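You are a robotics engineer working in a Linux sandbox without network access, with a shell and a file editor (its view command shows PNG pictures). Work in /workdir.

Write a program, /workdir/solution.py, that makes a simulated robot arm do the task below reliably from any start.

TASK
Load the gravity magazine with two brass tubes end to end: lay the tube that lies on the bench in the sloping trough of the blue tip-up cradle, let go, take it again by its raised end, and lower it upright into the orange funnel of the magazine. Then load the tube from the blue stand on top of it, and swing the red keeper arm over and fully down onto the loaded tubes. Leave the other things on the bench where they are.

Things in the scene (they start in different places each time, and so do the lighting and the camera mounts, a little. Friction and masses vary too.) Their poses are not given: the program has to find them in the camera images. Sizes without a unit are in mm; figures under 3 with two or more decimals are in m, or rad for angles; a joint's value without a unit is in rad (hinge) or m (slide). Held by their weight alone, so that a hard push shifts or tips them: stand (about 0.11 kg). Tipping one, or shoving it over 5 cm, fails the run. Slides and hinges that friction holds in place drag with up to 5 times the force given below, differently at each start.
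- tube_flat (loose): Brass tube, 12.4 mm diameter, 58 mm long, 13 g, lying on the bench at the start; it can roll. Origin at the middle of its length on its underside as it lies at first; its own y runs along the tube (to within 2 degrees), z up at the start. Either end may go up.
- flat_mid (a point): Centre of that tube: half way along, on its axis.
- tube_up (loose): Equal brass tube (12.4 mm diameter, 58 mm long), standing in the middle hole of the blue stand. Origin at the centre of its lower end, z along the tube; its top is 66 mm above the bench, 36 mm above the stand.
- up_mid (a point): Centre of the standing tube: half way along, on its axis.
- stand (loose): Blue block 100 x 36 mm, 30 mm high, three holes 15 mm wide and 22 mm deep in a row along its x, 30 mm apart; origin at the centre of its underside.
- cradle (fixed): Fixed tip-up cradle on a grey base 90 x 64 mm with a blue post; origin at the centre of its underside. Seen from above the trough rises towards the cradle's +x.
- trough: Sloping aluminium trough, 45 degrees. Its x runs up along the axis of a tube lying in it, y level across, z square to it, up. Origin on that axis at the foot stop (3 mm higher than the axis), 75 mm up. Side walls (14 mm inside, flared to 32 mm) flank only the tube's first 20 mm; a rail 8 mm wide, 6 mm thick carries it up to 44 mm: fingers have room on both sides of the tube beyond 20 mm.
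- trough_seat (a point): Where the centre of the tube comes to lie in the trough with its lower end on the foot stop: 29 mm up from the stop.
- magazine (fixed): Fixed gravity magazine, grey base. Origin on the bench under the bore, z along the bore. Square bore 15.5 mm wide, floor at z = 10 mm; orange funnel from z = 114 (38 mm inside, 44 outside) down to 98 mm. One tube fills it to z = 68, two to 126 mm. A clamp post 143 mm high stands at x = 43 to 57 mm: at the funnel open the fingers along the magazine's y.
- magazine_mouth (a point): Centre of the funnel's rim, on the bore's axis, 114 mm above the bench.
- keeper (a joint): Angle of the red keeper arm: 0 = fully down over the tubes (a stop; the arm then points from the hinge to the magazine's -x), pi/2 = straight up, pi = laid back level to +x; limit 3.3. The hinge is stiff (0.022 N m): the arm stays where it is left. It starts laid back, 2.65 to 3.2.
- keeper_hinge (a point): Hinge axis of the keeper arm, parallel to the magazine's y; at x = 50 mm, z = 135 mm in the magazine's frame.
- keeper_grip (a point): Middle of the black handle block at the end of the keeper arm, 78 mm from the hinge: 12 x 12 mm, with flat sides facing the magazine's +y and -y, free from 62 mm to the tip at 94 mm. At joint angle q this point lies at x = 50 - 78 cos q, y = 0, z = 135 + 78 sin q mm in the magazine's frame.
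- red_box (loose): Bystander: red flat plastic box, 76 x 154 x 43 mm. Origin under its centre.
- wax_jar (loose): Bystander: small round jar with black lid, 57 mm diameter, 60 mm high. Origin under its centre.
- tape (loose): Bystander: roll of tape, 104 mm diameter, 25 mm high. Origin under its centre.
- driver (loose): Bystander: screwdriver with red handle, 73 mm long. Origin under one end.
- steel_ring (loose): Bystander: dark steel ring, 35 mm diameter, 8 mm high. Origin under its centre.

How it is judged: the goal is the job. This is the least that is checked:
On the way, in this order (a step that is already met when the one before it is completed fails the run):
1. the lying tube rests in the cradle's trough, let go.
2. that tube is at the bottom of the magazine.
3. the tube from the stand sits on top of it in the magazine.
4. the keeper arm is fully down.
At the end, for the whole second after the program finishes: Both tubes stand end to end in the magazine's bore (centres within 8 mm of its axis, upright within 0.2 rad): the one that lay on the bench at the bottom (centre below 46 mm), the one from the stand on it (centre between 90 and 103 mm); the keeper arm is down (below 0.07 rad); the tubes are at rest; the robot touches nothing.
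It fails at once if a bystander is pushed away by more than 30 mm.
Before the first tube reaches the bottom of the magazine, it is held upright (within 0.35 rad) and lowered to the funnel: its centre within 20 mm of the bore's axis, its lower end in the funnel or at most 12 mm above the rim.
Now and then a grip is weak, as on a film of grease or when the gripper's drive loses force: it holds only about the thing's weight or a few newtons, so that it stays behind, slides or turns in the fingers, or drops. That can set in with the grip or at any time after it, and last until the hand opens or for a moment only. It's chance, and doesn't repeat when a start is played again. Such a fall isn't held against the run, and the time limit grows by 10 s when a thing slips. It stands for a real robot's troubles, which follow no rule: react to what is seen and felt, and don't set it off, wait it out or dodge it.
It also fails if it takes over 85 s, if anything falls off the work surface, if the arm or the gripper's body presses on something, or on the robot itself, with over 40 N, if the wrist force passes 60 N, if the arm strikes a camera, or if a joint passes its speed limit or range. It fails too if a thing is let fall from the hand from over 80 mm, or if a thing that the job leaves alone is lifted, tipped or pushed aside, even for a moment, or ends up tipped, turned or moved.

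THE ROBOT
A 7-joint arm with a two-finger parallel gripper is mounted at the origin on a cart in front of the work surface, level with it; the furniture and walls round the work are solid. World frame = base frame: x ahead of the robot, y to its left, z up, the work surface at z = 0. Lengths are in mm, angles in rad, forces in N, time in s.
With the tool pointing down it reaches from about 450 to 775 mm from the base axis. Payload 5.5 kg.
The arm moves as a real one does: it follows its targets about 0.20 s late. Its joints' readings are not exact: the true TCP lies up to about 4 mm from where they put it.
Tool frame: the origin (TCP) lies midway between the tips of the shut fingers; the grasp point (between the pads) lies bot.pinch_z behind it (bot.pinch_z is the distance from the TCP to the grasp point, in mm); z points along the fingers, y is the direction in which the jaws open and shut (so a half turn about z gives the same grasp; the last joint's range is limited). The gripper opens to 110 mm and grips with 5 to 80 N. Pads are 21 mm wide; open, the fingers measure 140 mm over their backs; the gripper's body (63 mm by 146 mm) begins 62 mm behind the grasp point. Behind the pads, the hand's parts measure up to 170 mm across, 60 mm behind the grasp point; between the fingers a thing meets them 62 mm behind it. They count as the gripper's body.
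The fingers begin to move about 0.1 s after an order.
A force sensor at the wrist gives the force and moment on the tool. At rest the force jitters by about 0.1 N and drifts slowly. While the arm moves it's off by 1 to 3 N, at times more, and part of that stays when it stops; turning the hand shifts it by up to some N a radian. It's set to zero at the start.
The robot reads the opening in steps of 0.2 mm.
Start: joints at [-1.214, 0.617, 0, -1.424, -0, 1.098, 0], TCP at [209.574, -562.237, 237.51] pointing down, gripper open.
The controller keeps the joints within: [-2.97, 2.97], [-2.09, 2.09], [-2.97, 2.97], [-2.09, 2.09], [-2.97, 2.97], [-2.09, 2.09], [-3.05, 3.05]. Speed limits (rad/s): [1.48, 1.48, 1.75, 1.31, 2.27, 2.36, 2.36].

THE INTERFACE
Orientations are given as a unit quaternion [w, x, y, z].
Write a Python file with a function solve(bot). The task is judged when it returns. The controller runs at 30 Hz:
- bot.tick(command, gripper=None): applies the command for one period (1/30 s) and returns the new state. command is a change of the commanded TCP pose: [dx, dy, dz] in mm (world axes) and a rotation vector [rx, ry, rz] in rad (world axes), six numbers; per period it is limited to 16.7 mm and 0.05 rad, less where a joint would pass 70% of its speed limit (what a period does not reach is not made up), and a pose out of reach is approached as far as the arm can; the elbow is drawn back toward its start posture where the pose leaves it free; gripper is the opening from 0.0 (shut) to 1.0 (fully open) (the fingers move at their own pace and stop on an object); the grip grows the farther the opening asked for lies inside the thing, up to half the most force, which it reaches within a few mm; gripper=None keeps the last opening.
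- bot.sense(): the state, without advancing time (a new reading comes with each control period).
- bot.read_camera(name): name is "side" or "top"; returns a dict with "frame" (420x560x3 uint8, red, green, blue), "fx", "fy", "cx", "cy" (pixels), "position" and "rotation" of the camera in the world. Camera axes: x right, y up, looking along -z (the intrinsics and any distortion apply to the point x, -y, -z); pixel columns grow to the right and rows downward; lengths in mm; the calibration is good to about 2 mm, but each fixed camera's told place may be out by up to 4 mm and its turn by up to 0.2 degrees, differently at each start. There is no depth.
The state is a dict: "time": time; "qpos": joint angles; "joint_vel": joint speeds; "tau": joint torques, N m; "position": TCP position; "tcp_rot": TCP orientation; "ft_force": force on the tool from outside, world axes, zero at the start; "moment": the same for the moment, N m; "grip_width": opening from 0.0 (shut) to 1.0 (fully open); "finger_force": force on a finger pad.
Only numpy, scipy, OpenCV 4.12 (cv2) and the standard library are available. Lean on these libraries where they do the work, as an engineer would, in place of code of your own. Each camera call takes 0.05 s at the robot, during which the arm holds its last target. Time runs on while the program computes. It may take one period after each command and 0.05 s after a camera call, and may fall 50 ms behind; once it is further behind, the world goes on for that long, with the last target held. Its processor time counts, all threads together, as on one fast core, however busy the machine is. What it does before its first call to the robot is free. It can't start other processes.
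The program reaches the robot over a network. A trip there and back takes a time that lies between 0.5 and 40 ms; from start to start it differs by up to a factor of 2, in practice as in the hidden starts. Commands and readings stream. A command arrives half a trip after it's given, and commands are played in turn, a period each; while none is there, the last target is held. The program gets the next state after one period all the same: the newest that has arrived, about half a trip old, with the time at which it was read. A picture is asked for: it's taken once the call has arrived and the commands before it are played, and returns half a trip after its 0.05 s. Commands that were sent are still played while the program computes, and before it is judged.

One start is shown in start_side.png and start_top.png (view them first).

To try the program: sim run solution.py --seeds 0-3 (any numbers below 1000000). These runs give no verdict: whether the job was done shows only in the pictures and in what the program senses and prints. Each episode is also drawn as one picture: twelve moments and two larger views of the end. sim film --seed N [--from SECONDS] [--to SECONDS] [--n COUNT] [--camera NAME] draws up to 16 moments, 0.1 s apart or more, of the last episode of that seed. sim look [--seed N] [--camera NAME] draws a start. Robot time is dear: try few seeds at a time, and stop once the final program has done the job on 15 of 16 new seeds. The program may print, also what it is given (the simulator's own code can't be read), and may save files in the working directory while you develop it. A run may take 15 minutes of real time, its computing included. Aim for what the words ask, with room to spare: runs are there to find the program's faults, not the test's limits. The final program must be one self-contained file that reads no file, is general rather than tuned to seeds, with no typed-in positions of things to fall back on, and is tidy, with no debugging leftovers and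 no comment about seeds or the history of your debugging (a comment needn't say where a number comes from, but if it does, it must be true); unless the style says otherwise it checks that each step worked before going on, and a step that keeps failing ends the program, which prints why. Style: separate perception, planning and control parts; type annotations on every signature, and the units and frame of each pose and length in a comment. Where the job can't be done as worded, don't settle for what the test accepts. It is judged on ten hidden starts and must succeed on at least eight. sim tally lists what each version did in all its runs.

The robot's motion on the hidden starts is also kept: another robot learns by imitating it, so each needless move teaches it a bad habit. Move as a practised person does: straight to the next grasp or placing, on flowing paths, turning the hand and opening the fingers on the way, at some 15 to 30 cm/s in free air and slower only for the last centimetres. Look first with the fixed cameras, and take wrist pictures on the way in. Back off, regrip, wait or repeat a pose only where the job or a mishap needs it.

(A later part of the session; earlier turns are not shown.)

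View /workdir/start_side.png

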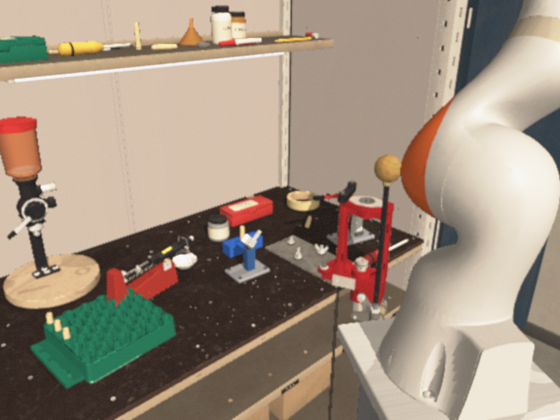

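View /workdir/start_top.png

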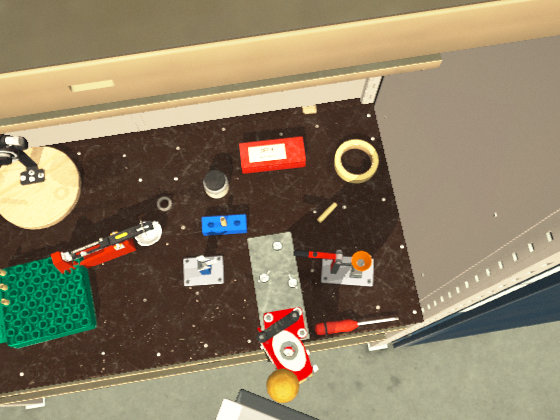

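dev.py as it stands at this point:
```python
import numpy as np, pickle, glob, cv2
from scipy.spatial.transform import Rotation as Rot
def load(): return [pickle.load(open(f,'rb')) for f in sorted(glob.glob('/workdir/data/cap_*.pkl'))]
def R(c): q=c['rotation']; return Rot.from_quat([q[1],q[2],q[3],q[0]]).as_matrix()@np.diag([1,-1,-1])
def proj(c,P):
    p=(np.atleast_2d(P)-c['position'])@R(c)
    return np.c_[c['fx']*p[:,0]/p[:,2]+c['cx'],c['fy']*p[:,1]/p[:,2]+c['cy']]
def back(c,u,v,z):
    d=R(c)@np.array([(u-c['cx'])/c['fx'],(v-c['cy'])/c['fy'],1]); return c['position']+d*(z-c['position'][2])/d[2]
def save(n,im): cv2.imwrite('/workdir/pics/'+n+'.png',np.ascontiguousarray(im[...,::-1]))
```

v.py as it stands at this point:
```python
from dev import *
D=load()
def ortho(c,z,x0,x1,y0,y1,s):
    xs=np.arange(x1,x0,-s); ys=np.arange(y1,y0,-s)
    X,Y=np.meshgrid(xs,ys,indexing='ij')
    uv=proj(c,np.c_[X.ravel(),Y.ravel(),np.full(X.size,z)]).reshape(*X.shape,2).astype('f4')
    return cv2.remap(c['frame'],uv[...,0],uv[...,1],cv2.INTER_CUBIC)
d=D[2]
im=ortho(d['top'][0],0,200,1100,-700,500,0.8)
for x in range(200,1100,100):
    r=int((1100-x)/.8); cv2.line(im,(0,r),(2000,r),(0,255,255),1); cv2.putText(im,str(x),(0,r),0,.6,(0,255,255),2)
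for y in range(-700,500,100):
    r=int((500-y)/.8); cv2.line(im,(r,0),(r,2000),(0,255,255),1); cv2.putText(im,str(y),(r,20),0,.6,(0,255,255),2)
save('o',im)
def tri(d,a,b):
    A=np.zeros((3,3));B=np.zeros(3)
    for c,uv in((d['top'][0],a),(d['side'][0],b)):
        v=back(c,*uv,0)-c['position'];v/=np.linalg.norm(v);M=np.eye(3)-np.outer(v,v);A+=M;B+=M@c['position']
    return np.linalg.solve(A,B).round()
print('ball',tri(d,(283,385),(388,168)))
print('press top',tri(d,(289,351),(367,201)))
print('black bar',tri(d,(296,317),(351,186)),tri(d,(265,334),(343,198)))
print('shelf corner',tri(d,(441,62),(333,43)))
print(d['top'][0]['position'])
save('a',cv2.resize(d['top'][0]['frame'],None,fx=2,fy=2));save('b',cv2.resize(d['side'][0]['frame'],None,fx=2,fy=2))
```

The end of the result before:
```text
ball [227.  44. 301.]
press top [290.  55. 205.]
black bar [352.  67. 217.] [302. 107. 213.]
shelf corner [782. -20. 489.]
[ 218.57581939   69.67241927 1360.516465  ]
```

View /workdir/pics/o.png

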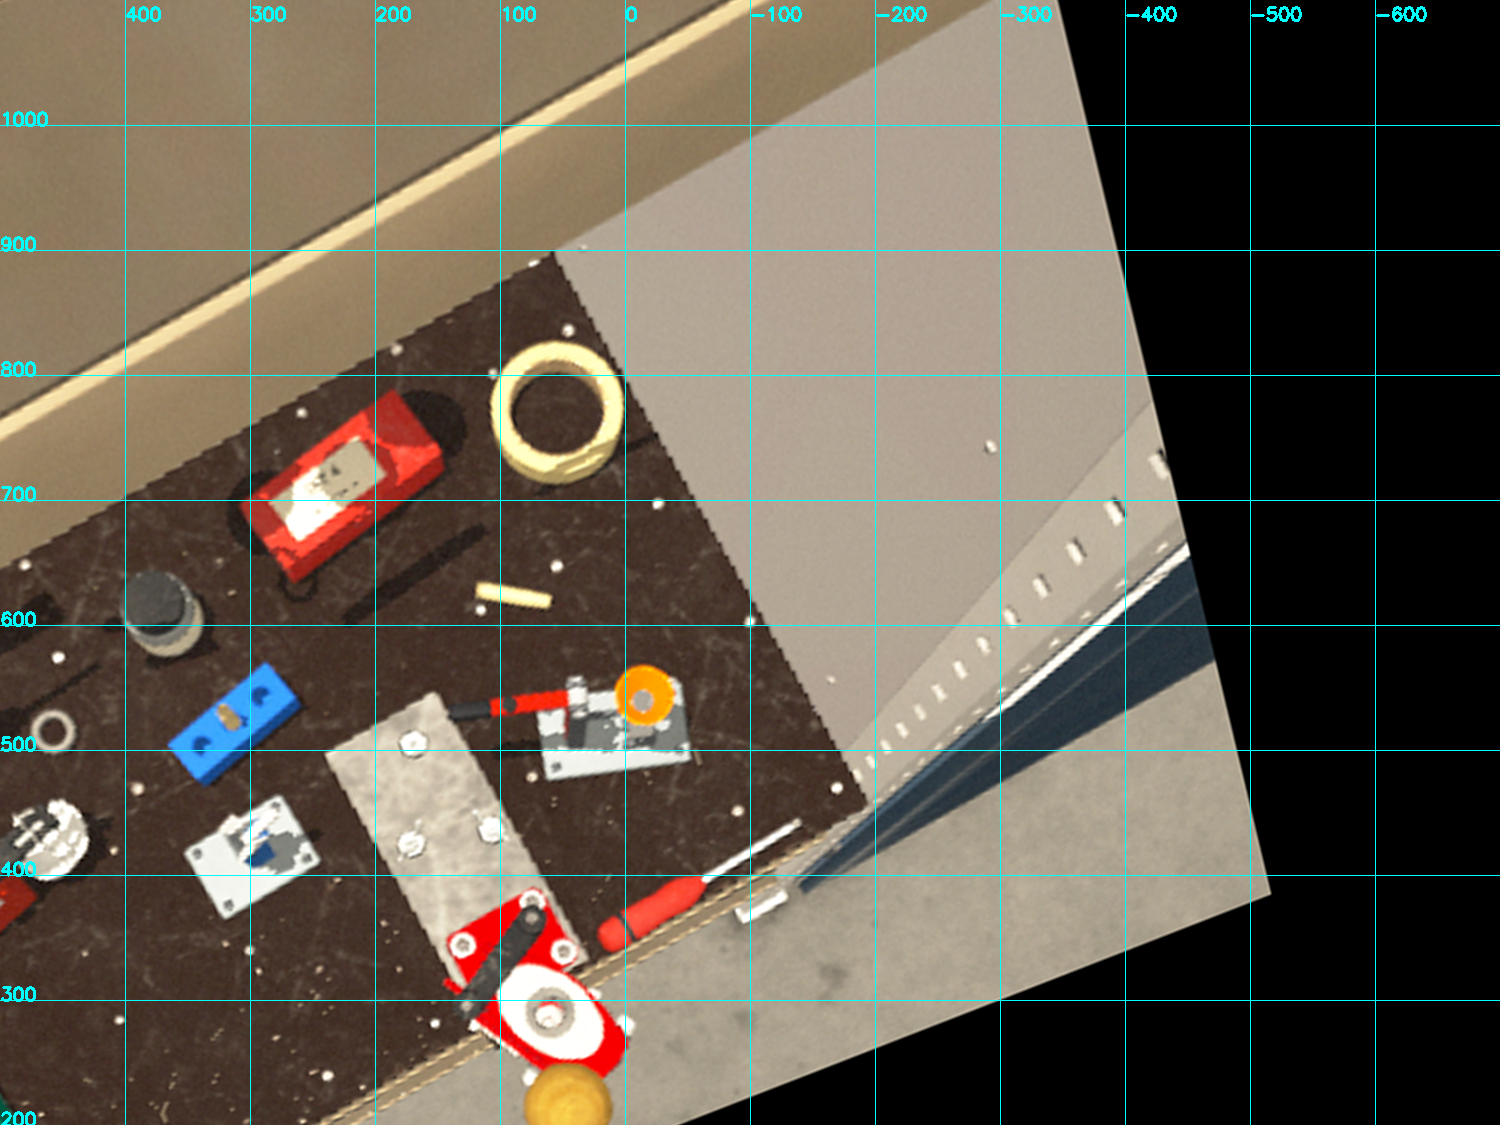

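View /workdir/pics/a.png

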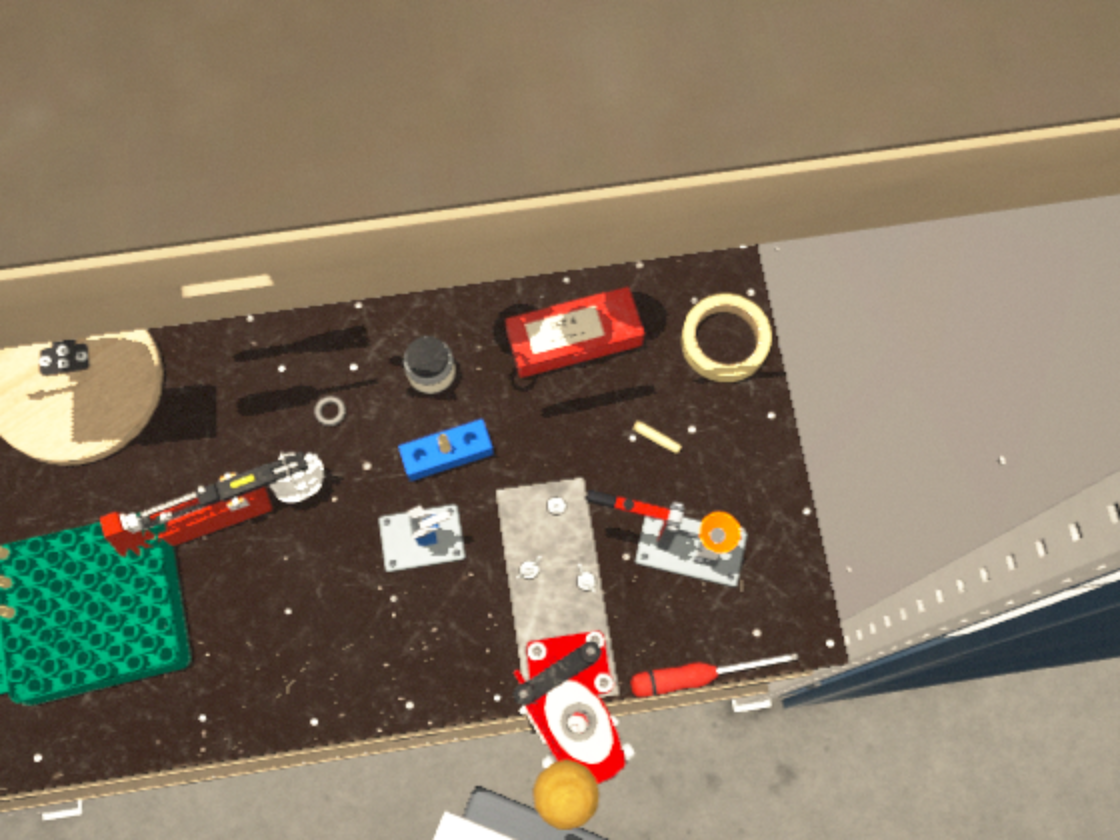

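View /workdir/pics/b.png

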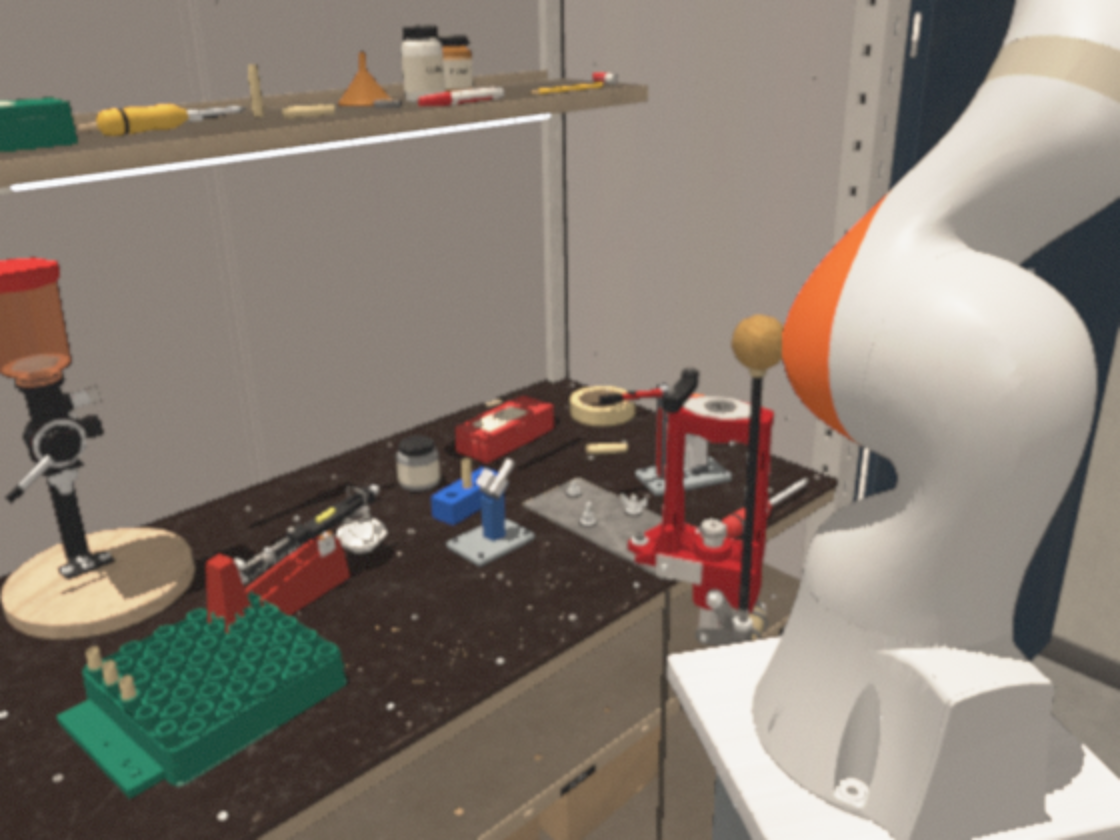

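```bash
cd /workdir; cat > v.py <<'E'
from dev import *
D=load()
def tri(d,a,b):
    A=np.zeros((3,3));B=np.zeros(3)
    for c,uv in((d['top'][0],a),(d['side'][0],b)):
        v=back(c,*uv,0)-c['position'];v/=np.linalg.norm(v);M=np.eye(3)-np.outer(v,v);A+=M;B+=M@c['position']
    return np.linalg.solve(A,B).round()
d=D[2]
print('ball',tri(d,(283,396),(379,171)))
print('press top',tri(d,(289,360),(360,203)))
print('bar',tri(d,(296,325),(345,188)),tri(d,(262,344),(336,202)))
a=np.radians(29);U=np.array([np.cos(a),np.sin(a),0]);V=np.array([-np.sin(a),np.cos(a),0])
for d in D[2:3]:
  s=d['side'][0];t=d['top'][0]
  for uv in [(423,331),(380,124),(400,220),(100,378),(20,388)]:
    p=back(t,*uv,0);print(uv,p.round(),(p@U).round(),(p@V).round())
  for name,uv in [('shelf corner',(323,43)),('low',(323,50)),('backcorner',(283,190)),('post',(428,20)),('post',(440,20)),('post',(447,20))]:
    r=back(s,*uv,-100)-s['position']; r*=np.sign(r[0]); p=s['position']+r*(-389-s['position']@V)/(r@V); print(name,p.round(),(p@U).round())
# mean images
for n in ('top','side'):
    for d in D: d[n][0]['frame']=np.mean([c['frame'] for c in d[n]],0).astype('u1')
T=[]
for d in D:
    t=d['top'][0]; s=d['side'][0]
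    row=[]
    for c,P,w in((t,(410,295,40),32),(s,(410,295,50),32)):
        u,v=proj(c,P)[0].astype(int); row.append(cv2.resize(c['frame'][v-w:v+w,u-w:u+w],None,fx=7,fy=7,interpolation=cv2.INTER_CUBIC))
    T.append(np.hstack(row))
save('c',np.vstack([np.hstack(T[0:2]),np.hstack(T[2:4]),np.hstack(T[4:6])]))
E
python3 v.py
```

View /workdir/pics/c.png

```text
ball [217.  51. 298.]
press top [280.  61. 203.]
bar [343.  72. 215.] [288. 116. 209.]
(423, 331) [ 456. -193.    0.] 306.0 -390.0
(380, 124) [895.  52.   0.] 808.0 -388.0
(400, 220) [680. -68.   0.] 562.0 -389.0
(100, 378) [108. 426.   0.] 301.0 320.0
(20, 388) [ 27. 577.   0.] 304.0 491.0
shelf corner [778. -13. 486.] 674.0
low [778. -13. 467.] 674.0
backcorner [935.  74. -20.] 854.0
post [ 487. -175.  557.] 341.0
post [ 459. -190.  558.] 310.0
post [ 444. -199.  559.] 292.0
```

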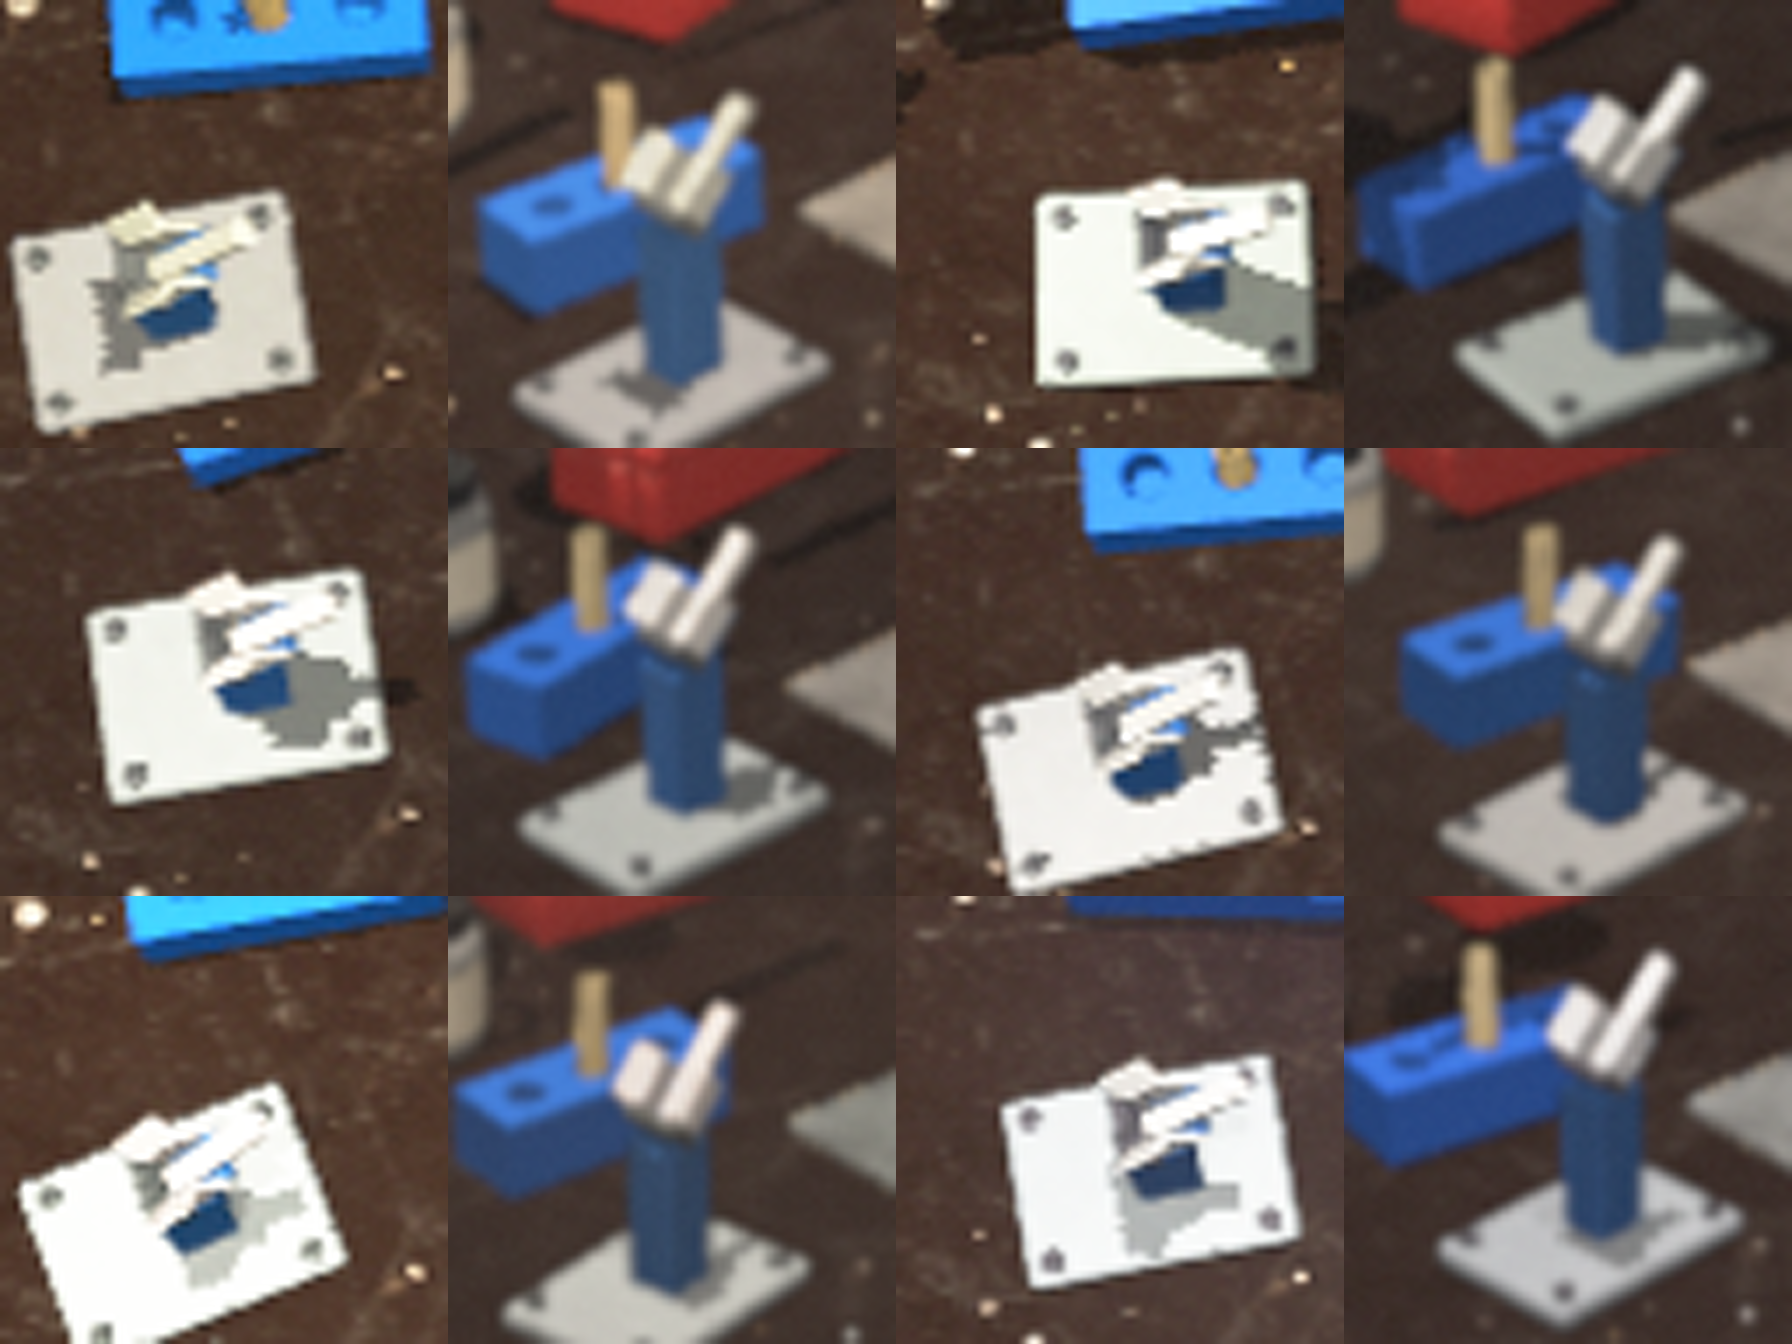

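```bash
cd /workdir; cat > v.py <<'E'
from dev import *
D=load()
T=[]
for d in D[:6]:
  row=[]
  for n,sl in (('top',np.s_[130:330,160:410]),('side',np.s_[150:350,180:430])):
    f=np.mean([c['frame'] for c in d[n]],0)[sl]
    r,g,b=f.transpose(2,0,1)
    y=np.minimum(r,g)-b
    row.append(np.clip(y*4,0,255))
    if n=='top': row.append(np.clip((b-r)/(b+r+20)*400,0,255));row.append(np.clip((r-g)/(r+g+20)*400,0,255))
  T.append(np.hstack(row))
save('c',cv2.cvtColor(cv2.resize(np.vstack(T).astype('u1'),None,fx=1.7,fy=1.7),cv2.COLOR_GRAY2RGB))
d=D[1];t=d['top'][0]['frame']
np.set_printoptions(linewidth=200)
print(t[200:216:2,322].tolist());print(t[250:273:2,353].tolist()); print(t[396,270:290:3].tolist())
for d in D:
    s=d['side'][0];print(s['frame'][120,300],s['frame'][120,200], s['frame'][300,200])
E
python3 v.py
```

View /workdir/pics/c.png

```text
[[238, 214, 134], [251, 234, 156], [234, 209, 132], [255, 255, 239], [255, 253, 199], [235, 208, 133], [72, 50, 41], [74, 51, 39]]
[[159, 87, 36], [254, 146, 0], [255, 155, 0], [255, 158, 0], [255, 183, 49], [141, 139, 126], [141, 138, 126], [136, 132, 122], [255, 164, 0], [255, 165, 0], [255, 222, 0], [123, 121, 113]]
[[77, 81, 78], [70, 68, 70], [157, 116, 51], [199, 144, 52], [191, 137, 52], [170, 121, 45], [149, 113, 61]]
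[176 156 141] [177 158 141] [70 54 46]
[180 166 154] [140 129 120] [59 48 42]
[158 145 136] [138 127 119] [58 48 42]
[135 124 117] [138 126 118] [66 50 45]
[137 125 115] [137 126 114] [63 49 41]
[154 142 138] [155 142 136] [59 45 40]
[114 101  91] [133 118 106] [67 52 41]
[116 108 101] [124 115 107] [62 48 41]
```

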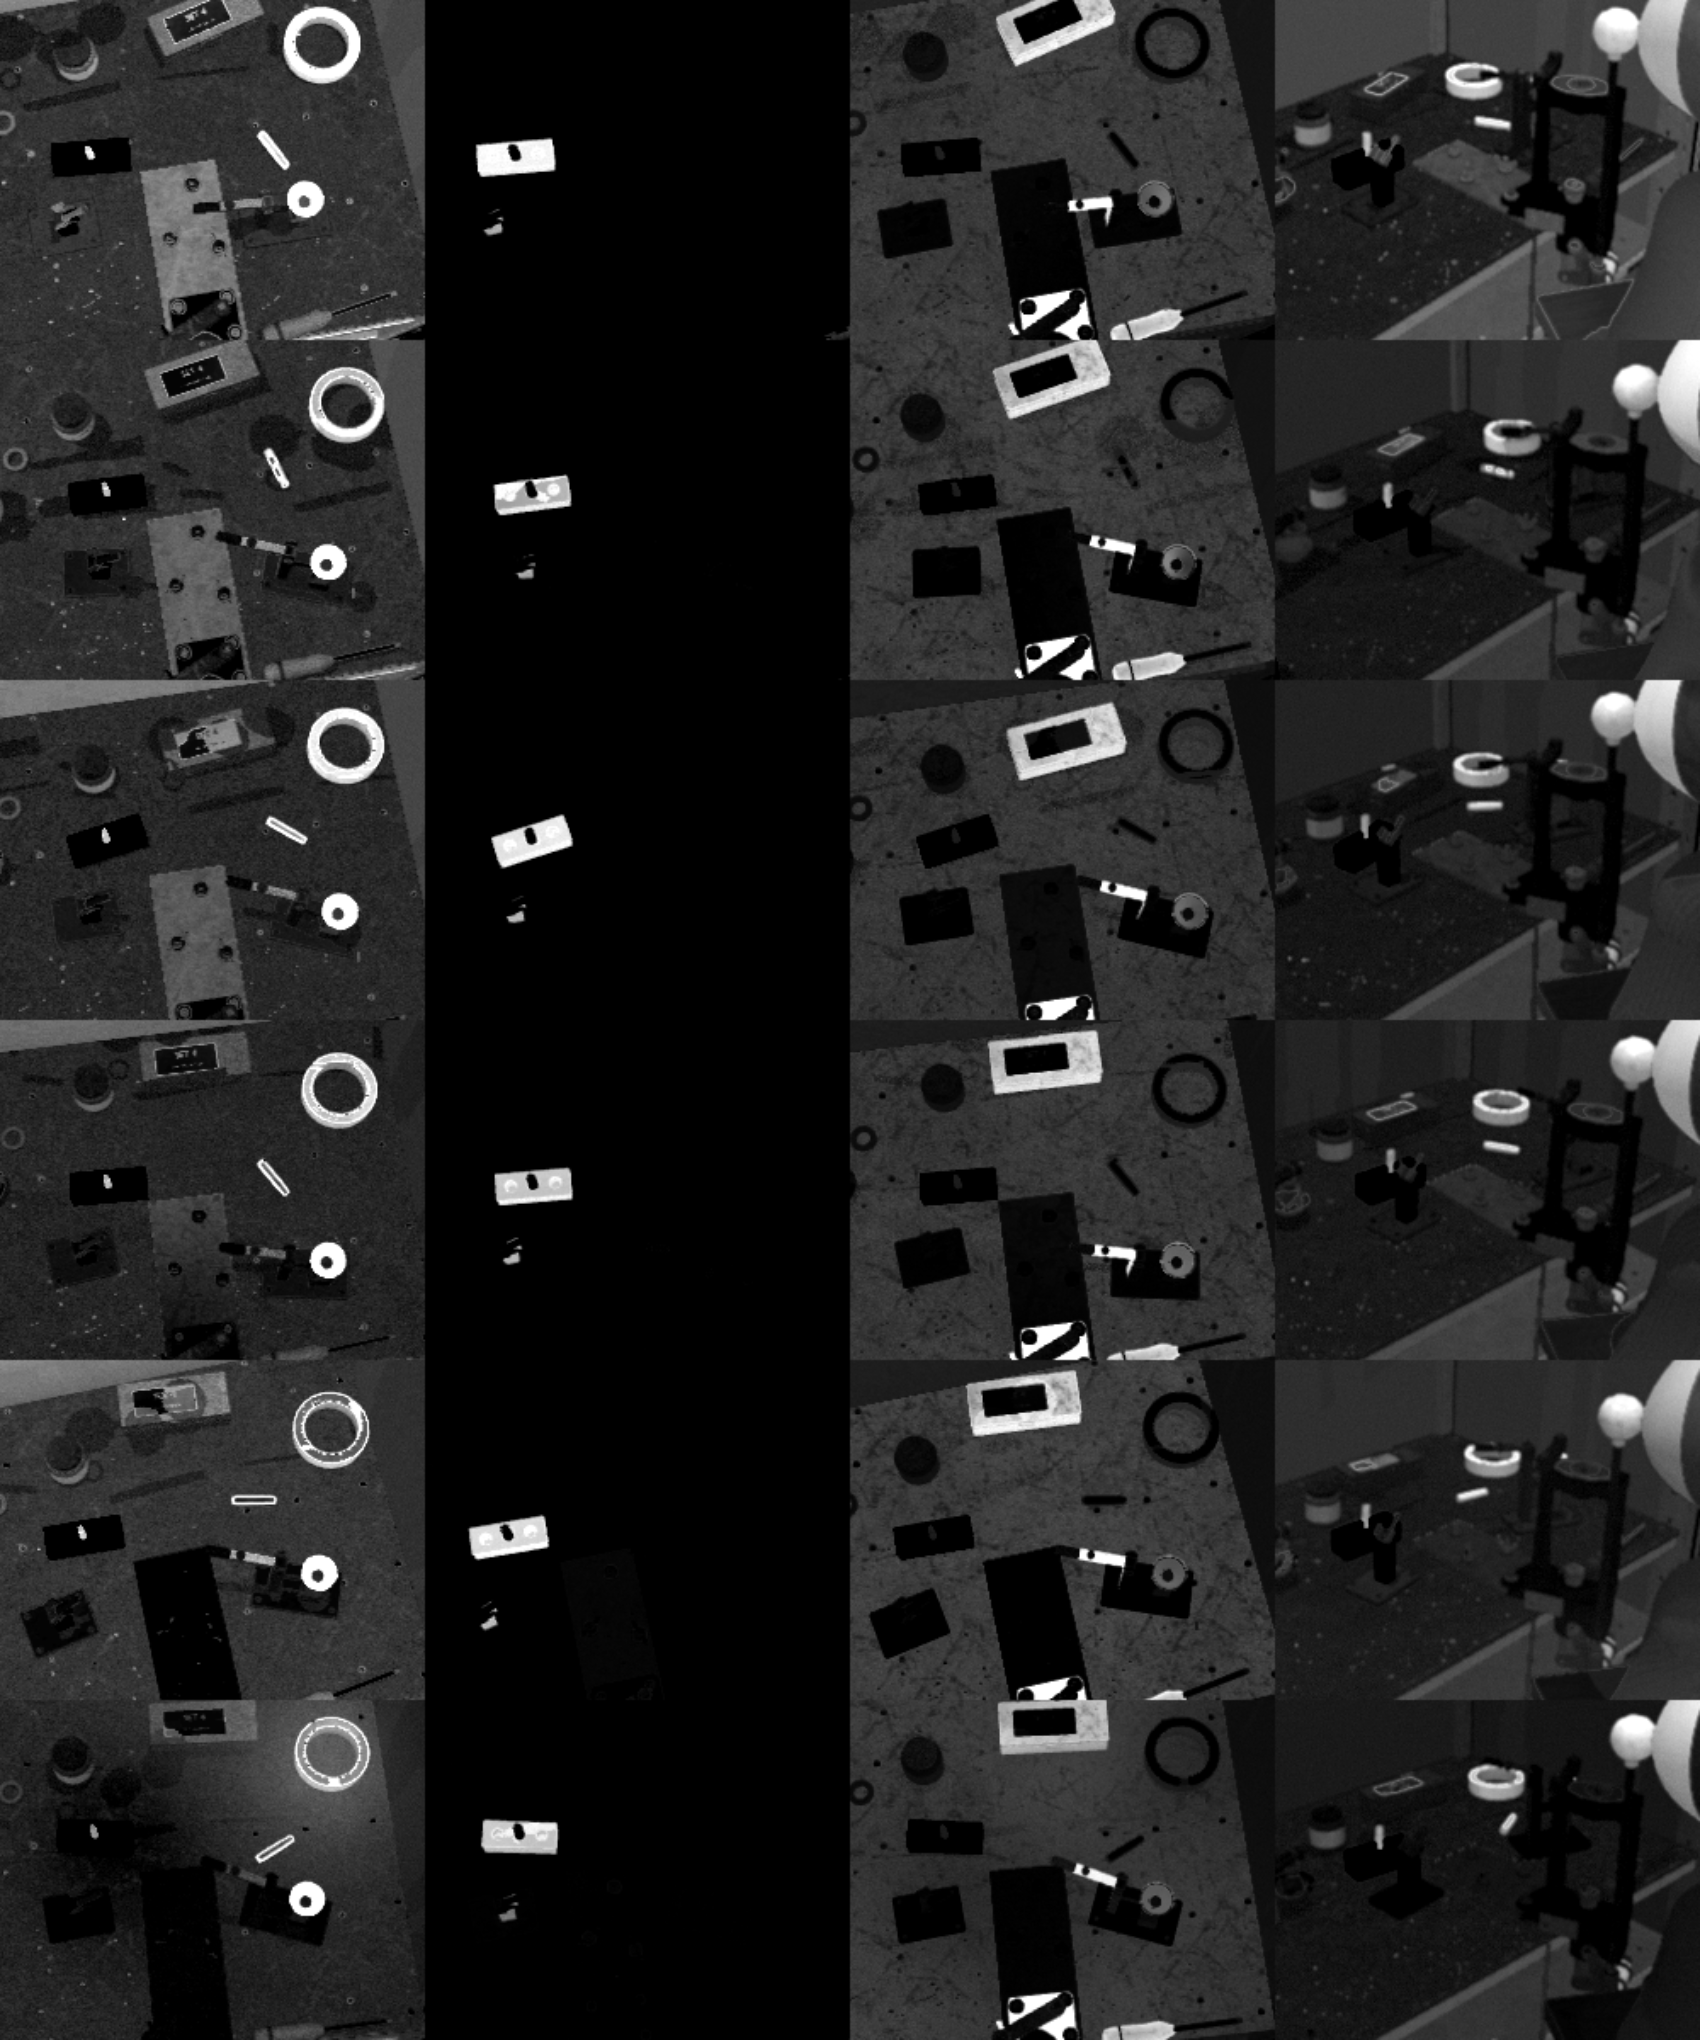

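```bash
cd /workdir; cat > p_head.py <<'E'
from __future__ import annotations

from dataclasses import dataclass, field
from typing import Any, Callable, Iterator, Sequence

import cv2
import numpy as np
from scipy.interpolate import CubicSpline
from scipy.ndimage import gaussian_filter1d, map_coordinates
from scipy.optimize import least_squares
from scipy.spatial.transform import Rotation

Array = np.ndarray
UP = np.array([0.0, 0.0, 1.0])
TUBE_LEN=58.0;TUBE_RADIUS=6.2
FUNNEL_Z=114.
class Failure(Exception): pass
def unit(v): return v/np.linalg.norm(v)
def heading(a): return np.array([np.cos(a),np.sin(a),0.])
def place(local,origin,yaw): return origin+local@Rotation.from_euler('z',yaw).as_matrix().T
def box(x,y,z): return np.array([(a,b,c) for a in x for b in y for c in z],float)
def cylinder(c,axis,length=TUBE_LEN,r=TUBE_RADIUS):
    a=unit(np.cross(axis,[0.6,0.1,0.79]));b=np.cross(axis,a);t=np.linspace(0,2*np.pi,16,endpoint=False)[:,None]
    ring=c+r*(np.cos(t)*a+np.sin(t)*b)
    return np.vstack([ring-axis*length/2,ring+axis*length/2])
class View:
    def __init__(self,shot,frame=None):
        w,x,y,z=shot['rotation']
        self.rot=Rotation.from_quat([x,y,z,w]).as_matrix()*[1,-1,-1]
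        self.pos=np.array(shot['position'],float);self.f=np.array([shot['fx'],shot['fy']]);self.c=np.array([shot['cx'],shot['cy']])
        self.rgb=(shot['frame'] if frame is None else frame).astype('f4')
        r,g,b=cv2.split(self.rgb)
        self.bright=g;self.yellow=np.minimum(r,g)-b;self.blue=b-r;self.red=r-2*g;self.orange=r-b;self.grey=b
    def project(self,P):
        p=(P-self.pos)@self.rot
        return p[...,:2]/p[...,2:]*self.f+self.c
    def on_level(self,uv,z):
        uv=np.asarray(uv,float)
        d=np.concatenate([(uv-self.c)/self.f,np.ones(uv.shape[:-1]+(1,))],-1)@self.rot.T
        return self.pos+d*(z-self.pos[2])/d[...,2:]
def sample(im,uv): return map_coordinates(im,[uv[...,1],uv[...,0]],order=1,mode='nearest')
def fit_outline(views,solid,guess,reaches=(3,2,1.5),floor=8,prior=None):
    x=np.array(guess,float)
    for reach in reaches:
        T=[]
        for view,im in views:
            uv=view.project(solid(x))
            hull=cv2.convexHull(uv.astype('f4'),returnPoints=False)[:,0]
            nxt=np.roll(hull,-1);L=np.linalg.norm(uv[nxt]-uv[hull],axis=1);cum=np.r_[0,np.cumsum(L)]
            s=np.arange(0.5,cum[-1],1.0);k=np.searchsorted(cum,s)-1
            i,j,t=hull[k],nxt[k],((s-cum[k])/L[k])[:,None]
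            e=(uv[j]-uv[i])/L[k][:,None];n=np.c_[e[:,1],-e[:,0]]
            p=uv[i]*(1-t)+uv[j]*t
            off=np.arange(-reach,reach+.01,.25)
            q=p[:,None]+off[:,None]*n[:,None]
            drop=sample(im,q-.6*n[:,None])-sample(im,q+.6*n[:,None])
            peak=drop.max(1);w=np.clip(drop-.6*peak[:,None],0,None)+1e-9
            o=(w*off).sum(1)/w.sum(1)
            T.append((view,i,j,t,n,p+o[:,None]*n,(peak>floor)*1.))
        def res(x):
            S=solid(x);out=[]
            for view,i,j,t,n,tg,w in T:
                uv=view.project(S);out.append(w*((uv[i]*(1-t)+uv[j]*t-tg)*n).sum(1))
            return np.concatenate(out)
        r=least_squares(res,x,loss='cauchy',f_scale=.4,x_scale='jac',max_nfev=8);x=r.x
    w=np.concatenate([t[-1] for t in T])
    return x,float(np.mean((np.abs(r.fun)<.7)*w))
def blobs(mask,least):
    cs,_=cv2.findContours(mask.astype('u1'),cv2.RETR_EXTERNAL,cv2.CHAIN_APPROX_NONE)
    return [c[:,0].astype(float) for c in cs if cv2.contourArea(c)>=least]
def footprint(view,c,z):
    (x,y),(a,b),t=cv2.minAreaRect(view.on_level(c,z)[:,:2].astype('f4'))
    return np.array([x,y,z]),max(a,b),min(a,b),np.radians(t if a>b else t+90)
E
cat > v.py <<'E'
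from dev import *
from p_head import *
np.set_printoptions(precision=2,suppress=True,linewidth=200)
D=load(); OUT=[]
for d in D:
    top,side=[View(d[n][0],np.mean([c['frame'] for c in d[n]],0)) for n in ('top','side')]
    B=[footprint(top,c,30) for c in blobs(top.blue>30,10)]
    st=min(B,key=lambda f:abs(f[1]-100)+abs(f[2]-40))
    S=lambda x:place(box((-50,50),(-18,18),(0,30)),np.r_[x[:2],0],x[2])
    top.bl=top.blue/(top.rgb[...,0]+top.rgb[...,2]+60)*200
    xs,q=fit_outline([(top,top.bl)],S,[*st[0][:2],st[3]],reaches=(4,2,1.5))
    xs2,q2=fit_outline([(top,top.bl)],lambda x:place(box((-x[3],x[3]),(-x[4],x[4]),(0,30)),np.r_[x[:2],0],x[2]),[*xs,50,18])
    print('stand',xs,q,xs2)
    g=top.grey>85
    C=[footprint(top,c,6) for c in blobs(g|(top.blue>30),400)]
    cr=min(C,key=lambda f:abs(f[1]-90)+abs(f[2]-66))
    yaw=cr[3] if np.sin(cr[3])<0 else cr[3]-np.pi
    lg=lambda v:60*np.log(v.grey+30)
    xc,q=fit_outline([(top,lg(top))],lambda x:place(box((-x[3],x[3]),(-x[4],x[4]),(0,6)),np.r_[x[:2],0],x[2]),[*cr[0][:2],yaw,45,32],reaches=(4,2,1.5))
    xc2,q2=fit_outline([(side,lg(side))],lambda x:place(box((-45,45),(-32,32),(0,x[3])),np.r_[x[:2],0],x[2]),[*xc[:3],6],reaches=(4,2,1.5))
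    print('cradle',xc,q,xc2,q2)
    F=[footprint(top,c,114) for c in blobs((top.orange>150)&(top.yellow>70),100)]
    fu=min(F,key=lambda f:abs(f[1]-44)+abs(f[2]-44))
    xf,q=fit_outline([(top,top.orange)],lambda x:cylinder(np.r_[x[:2],114],UP,0.01,x[2]),[*fu[0][:2],22])
    print('funnel',xf,q)
    M=min([footprint(top,c,8) for c in blobs(g,400)],key=lambda f:np.linalg.norm(f[0][:2]-xf[:2]))
    yaw=M[3] if np.sin(M[3])>0 else M[3]-np.pi
    xm,q=fit_outline([(top,lg(top))],lambda x:place(box((-x[3],x[3]),(-x[4],x[4]),(0,8)),np.r_[x[:2],0],x[2]),[*M[0][:2],yaw,60,35],reaches=(6,4,2,1.5))
    print('mag',xm,q,place(np.r_[xm[:2]-xf[:2],0],0,-xm[2]))
    Tb=min([footprint(top,c,6.2) for c in blobs(top.bright>125,40)],key=lambda f:abs(f[1]-58)+3*abs(f[2]-11)+1000*(np.linalg.norm(f[0][:2]-[600,100])>100))
    xt,q=fit_outline([(top,top.bright)],lambda x:cylinder(np.r_[x[:2],6.2],heading(x[2])),[*Tb[0][:2],Tb[3]])
    xt2,q2=fit_outline([(side,side.yellow)],lambda x:cylinder(np.r_[x[:2],6.2],heading(x[2])),xt,reaches=(4,2,1.5))
    print('tube',xt,q,xt2,q2,'in mag',place(np.r_[xt[:2]-xf[:2],0],0,-xm[2]),np.degrees(xt[2]-xm[2])%180);print()
    OUT.append((top,side,xs,xc,xc2,xf,xm,xt))
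def rect(view,O,a,b,ra,rb,s=.2):
    A,Bb=np.meshgrid(np.arange(*ra,s),np.arange(rb[1],rb[0],-s))
    uv=view.project(O+A[...,None]*a+Bb[...,None]*b).astype('f4')
    return cv2.remap(view.rgb,uv[...,0],uv[...,1],cv2.INTER_CUBIC)
def grid(im,ra,rb,s=.2):
    im=np.clip(im,0,255).astype('u1').copy()
    for a in range(int(ra[0]),ra[1],10):
        c=int((a-ra[0])/s);im[::6,c]=(0,255,0);cv2.putText(im,str(a),(c,12),0,.4,(0,255,0))
    for b in range(rb[1],rb[0],-10):
        c=int((rb[1]-b)/s);im[c,::6]=(0,255,0);cv2.putText(im,str(b),(0,c),0,.4,(0,255,0))
    return im
ra,rb=(-60,60),(0,130)
a=grid(np.mean([rect(o[1],np.r_[o[4][:2],0],heading(o[3][2]),UP,ra,rb) for o in OUT],0),ra,rb)
rb=(-60,70)
b=grid(np.mean([rect(o[0],np.r_[o[3][:2],69],(heading(o[3][2])+UP)/2**.5,heading(o[3][2]+np.pi/2),ra,rb) for o in OUT],0),ra,rb)
ra=(-60,180)
c=grid(np.mean([rect(o[0],np.r_[o[5][:2],138],heading(o[6][2]),heading(o[6][2]+np.pi/2),ra,rb) for o in OUT[:3]],0),ra,rb)
save('c',np.vstack([np.hstack([a,b]),c]))
E
python3 v.py
```

View /workdir/pics/c.png

```text
stand [483.45 312.74   2.01] 1.0 [483.48 312.56   2.01  50.68  18.79]
cradle [384.1  312.02  -1.03  45.11  31.66] 0.9562043795620438 [388.94 303.82  -1.03   6.23] 0.8703703703703703
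funnel [505.47  27.87  22.11] 1.0
mag [500.78  45.34   2.08  60.    35.  ] 0.47337278106508873 [17.55 -4.42  0.  ]
tube [579.5   86.42   0.99] 0.9836065573770492 [583.37  77.99   0.98] 1.0 in mag [ 15.06 -93.17   0.  ] 117.32168691040256

stand [508.77 303.15   2.06] 0.8861788617886179 [508.87 303.01   2.06  51.05  18.34]
cradle [405.8  280.31  -1.17  45.24  31.72] 0.9552238805970149 [407.13 284.15  -1.17   6.89] 0.8888888888888888
funnel [500.72  -5.81  22.32] 0.9538461538461539
mag [504.75  13.37   1.74  58.46  38.18] 0.6627218934911243 [18.23 -7.18  0.  ]
tube [627.47  98.44   0.78] 0.8983050847457628 [624.51  98.68   0.76] 0.8913043478260869 in mag [  81.62 -142.38    0.  ] 125.00631920870848

stand [517.46 309.11   2.26] 0.896 [517.11 309.58   2.27  51.2   18.87]
cradle [414.68 297.97  -1.03  45.39  31.69] 0.9343065693430657 [403.07 300.7   -1.04   5.95] 0.8867924528301887
funnel [516.95  -8.02  22.29] 0.9848484848484849
mag [514.59  10.02   1.71  58.43  31.39] 0.7888198757763976 [18.19 -0.12  0.  ]
tube [621.92  89.44   1.4 ] 0.9836065573770492 [606.62  95.11   1.4 ] 1.0 in mag [  82.2 -117.3    0. ] 162.42580448366033

stand [488.58 294.27   2.06] 0.943089430894309 [488.69 293.95   2.06  51.1   18.81]
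cradle [386.94 288.58  -0.93  45.21  31.56] 0.9555555555555556 [393.5  289.67  -0.93   5.91] 0.8857142857142857
funnel [489.49 -11.83  22.19] 0.9545454545454546
mag [487.1    5.5    1.94  58.11  35.48] 0.7212121212121212 [17.02 -4.02  0.  ]
tube [590.01  92.52   1.06] 0.95 [597.38  91.85   1.06] 1.0 in mag [  61.13 -131.37    0.  ] 129.6901715808273

stand [497.87 312.11   2.05] 1.0 [497.81 312.11   2.05  50.78  18.82]
cradle [380.73 306.63  -0.87  45.24  31.78] 0.935251798561151 [382.67 305.99  -0.86   5.45] 0.8867924528301887
funnel [522.85   3.66  21.98] 0.9846153846153847
mag [526.44  22.18   1.73  58.27  37.92] 0.6627218934911243 [17.71 -6.5   0.  ]
tube [619.1  111.08   1.88] 0.9672131147540983 [620.8  109.57   1.89] 0.8666666666666667 in mag [  90.69 -112.16    0.  ] 8.547603316469417

stand [510.13 314.03   1.96] 0.9672131147540983 [510.04 314.04   1.96  50.6   18.69]
cradle [405.02 288.92  -0.95  45.24  31.51] 0.9398496240601504 [412.14 289.89  -0.95   7.01] 0.8846153846153846
funnel [525.66  16.3   21.92] 0.9841269841269841
mag [527.35  34.5    1.73  58.36  35.34] 0.6748466257668712 [17.71 -4.53  0.  ]
tube [600.28  81.92   2.56] 0.9491525423728814 [604.75  83.34   2.59] 1.0 in mag [ 53.1 -84.    0. ] 47.908662357274125

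stand [495.42 313.57   2.31] 0.9186991869918699 [495.83 313.18   2.31  51.07  18.76]
cradle [365.8  311.71  -0.88  45.08  31.58] 0.9333333333333333 [372.23 311.13  -0.88   5.27] 0.8909090909090909
funnel [498.22  16.49  21.97] 1.0
mag [492.91  32.99   1.9   58.17  31.06] 0.75 [17.32 -0.3   0.  ]
tube [608.01  96.84   0.88] 1.0 [616.63  95.8    0.85] 0.9787234042553191 in mag [  40.61 -129.85    0.  ] 121.52428178750671

stand [501.09 295.41   1.97] 0.9761904761904762 [501.05 295.51   1.97  50.97  18.78]
cradle [410.63 271.33  -0.9   45.27  31.64] 0.9562043795620438 [413.91 272.73  -0.89   5.61] 0.883495145631068
funnel [514.95  21.38  22.1 ] 1.0
mag [516.84  39.79   1.79  58.2   36.49] 0.6646341463414634 [17.57 -5.85  0.  ]
tube [628.78 104.65   2.87] 0.8333333333333334 [626.37 106.89   2.88] 1.0 in mag [  56.52 -129.22    0.  ] 62.12573758877573
```

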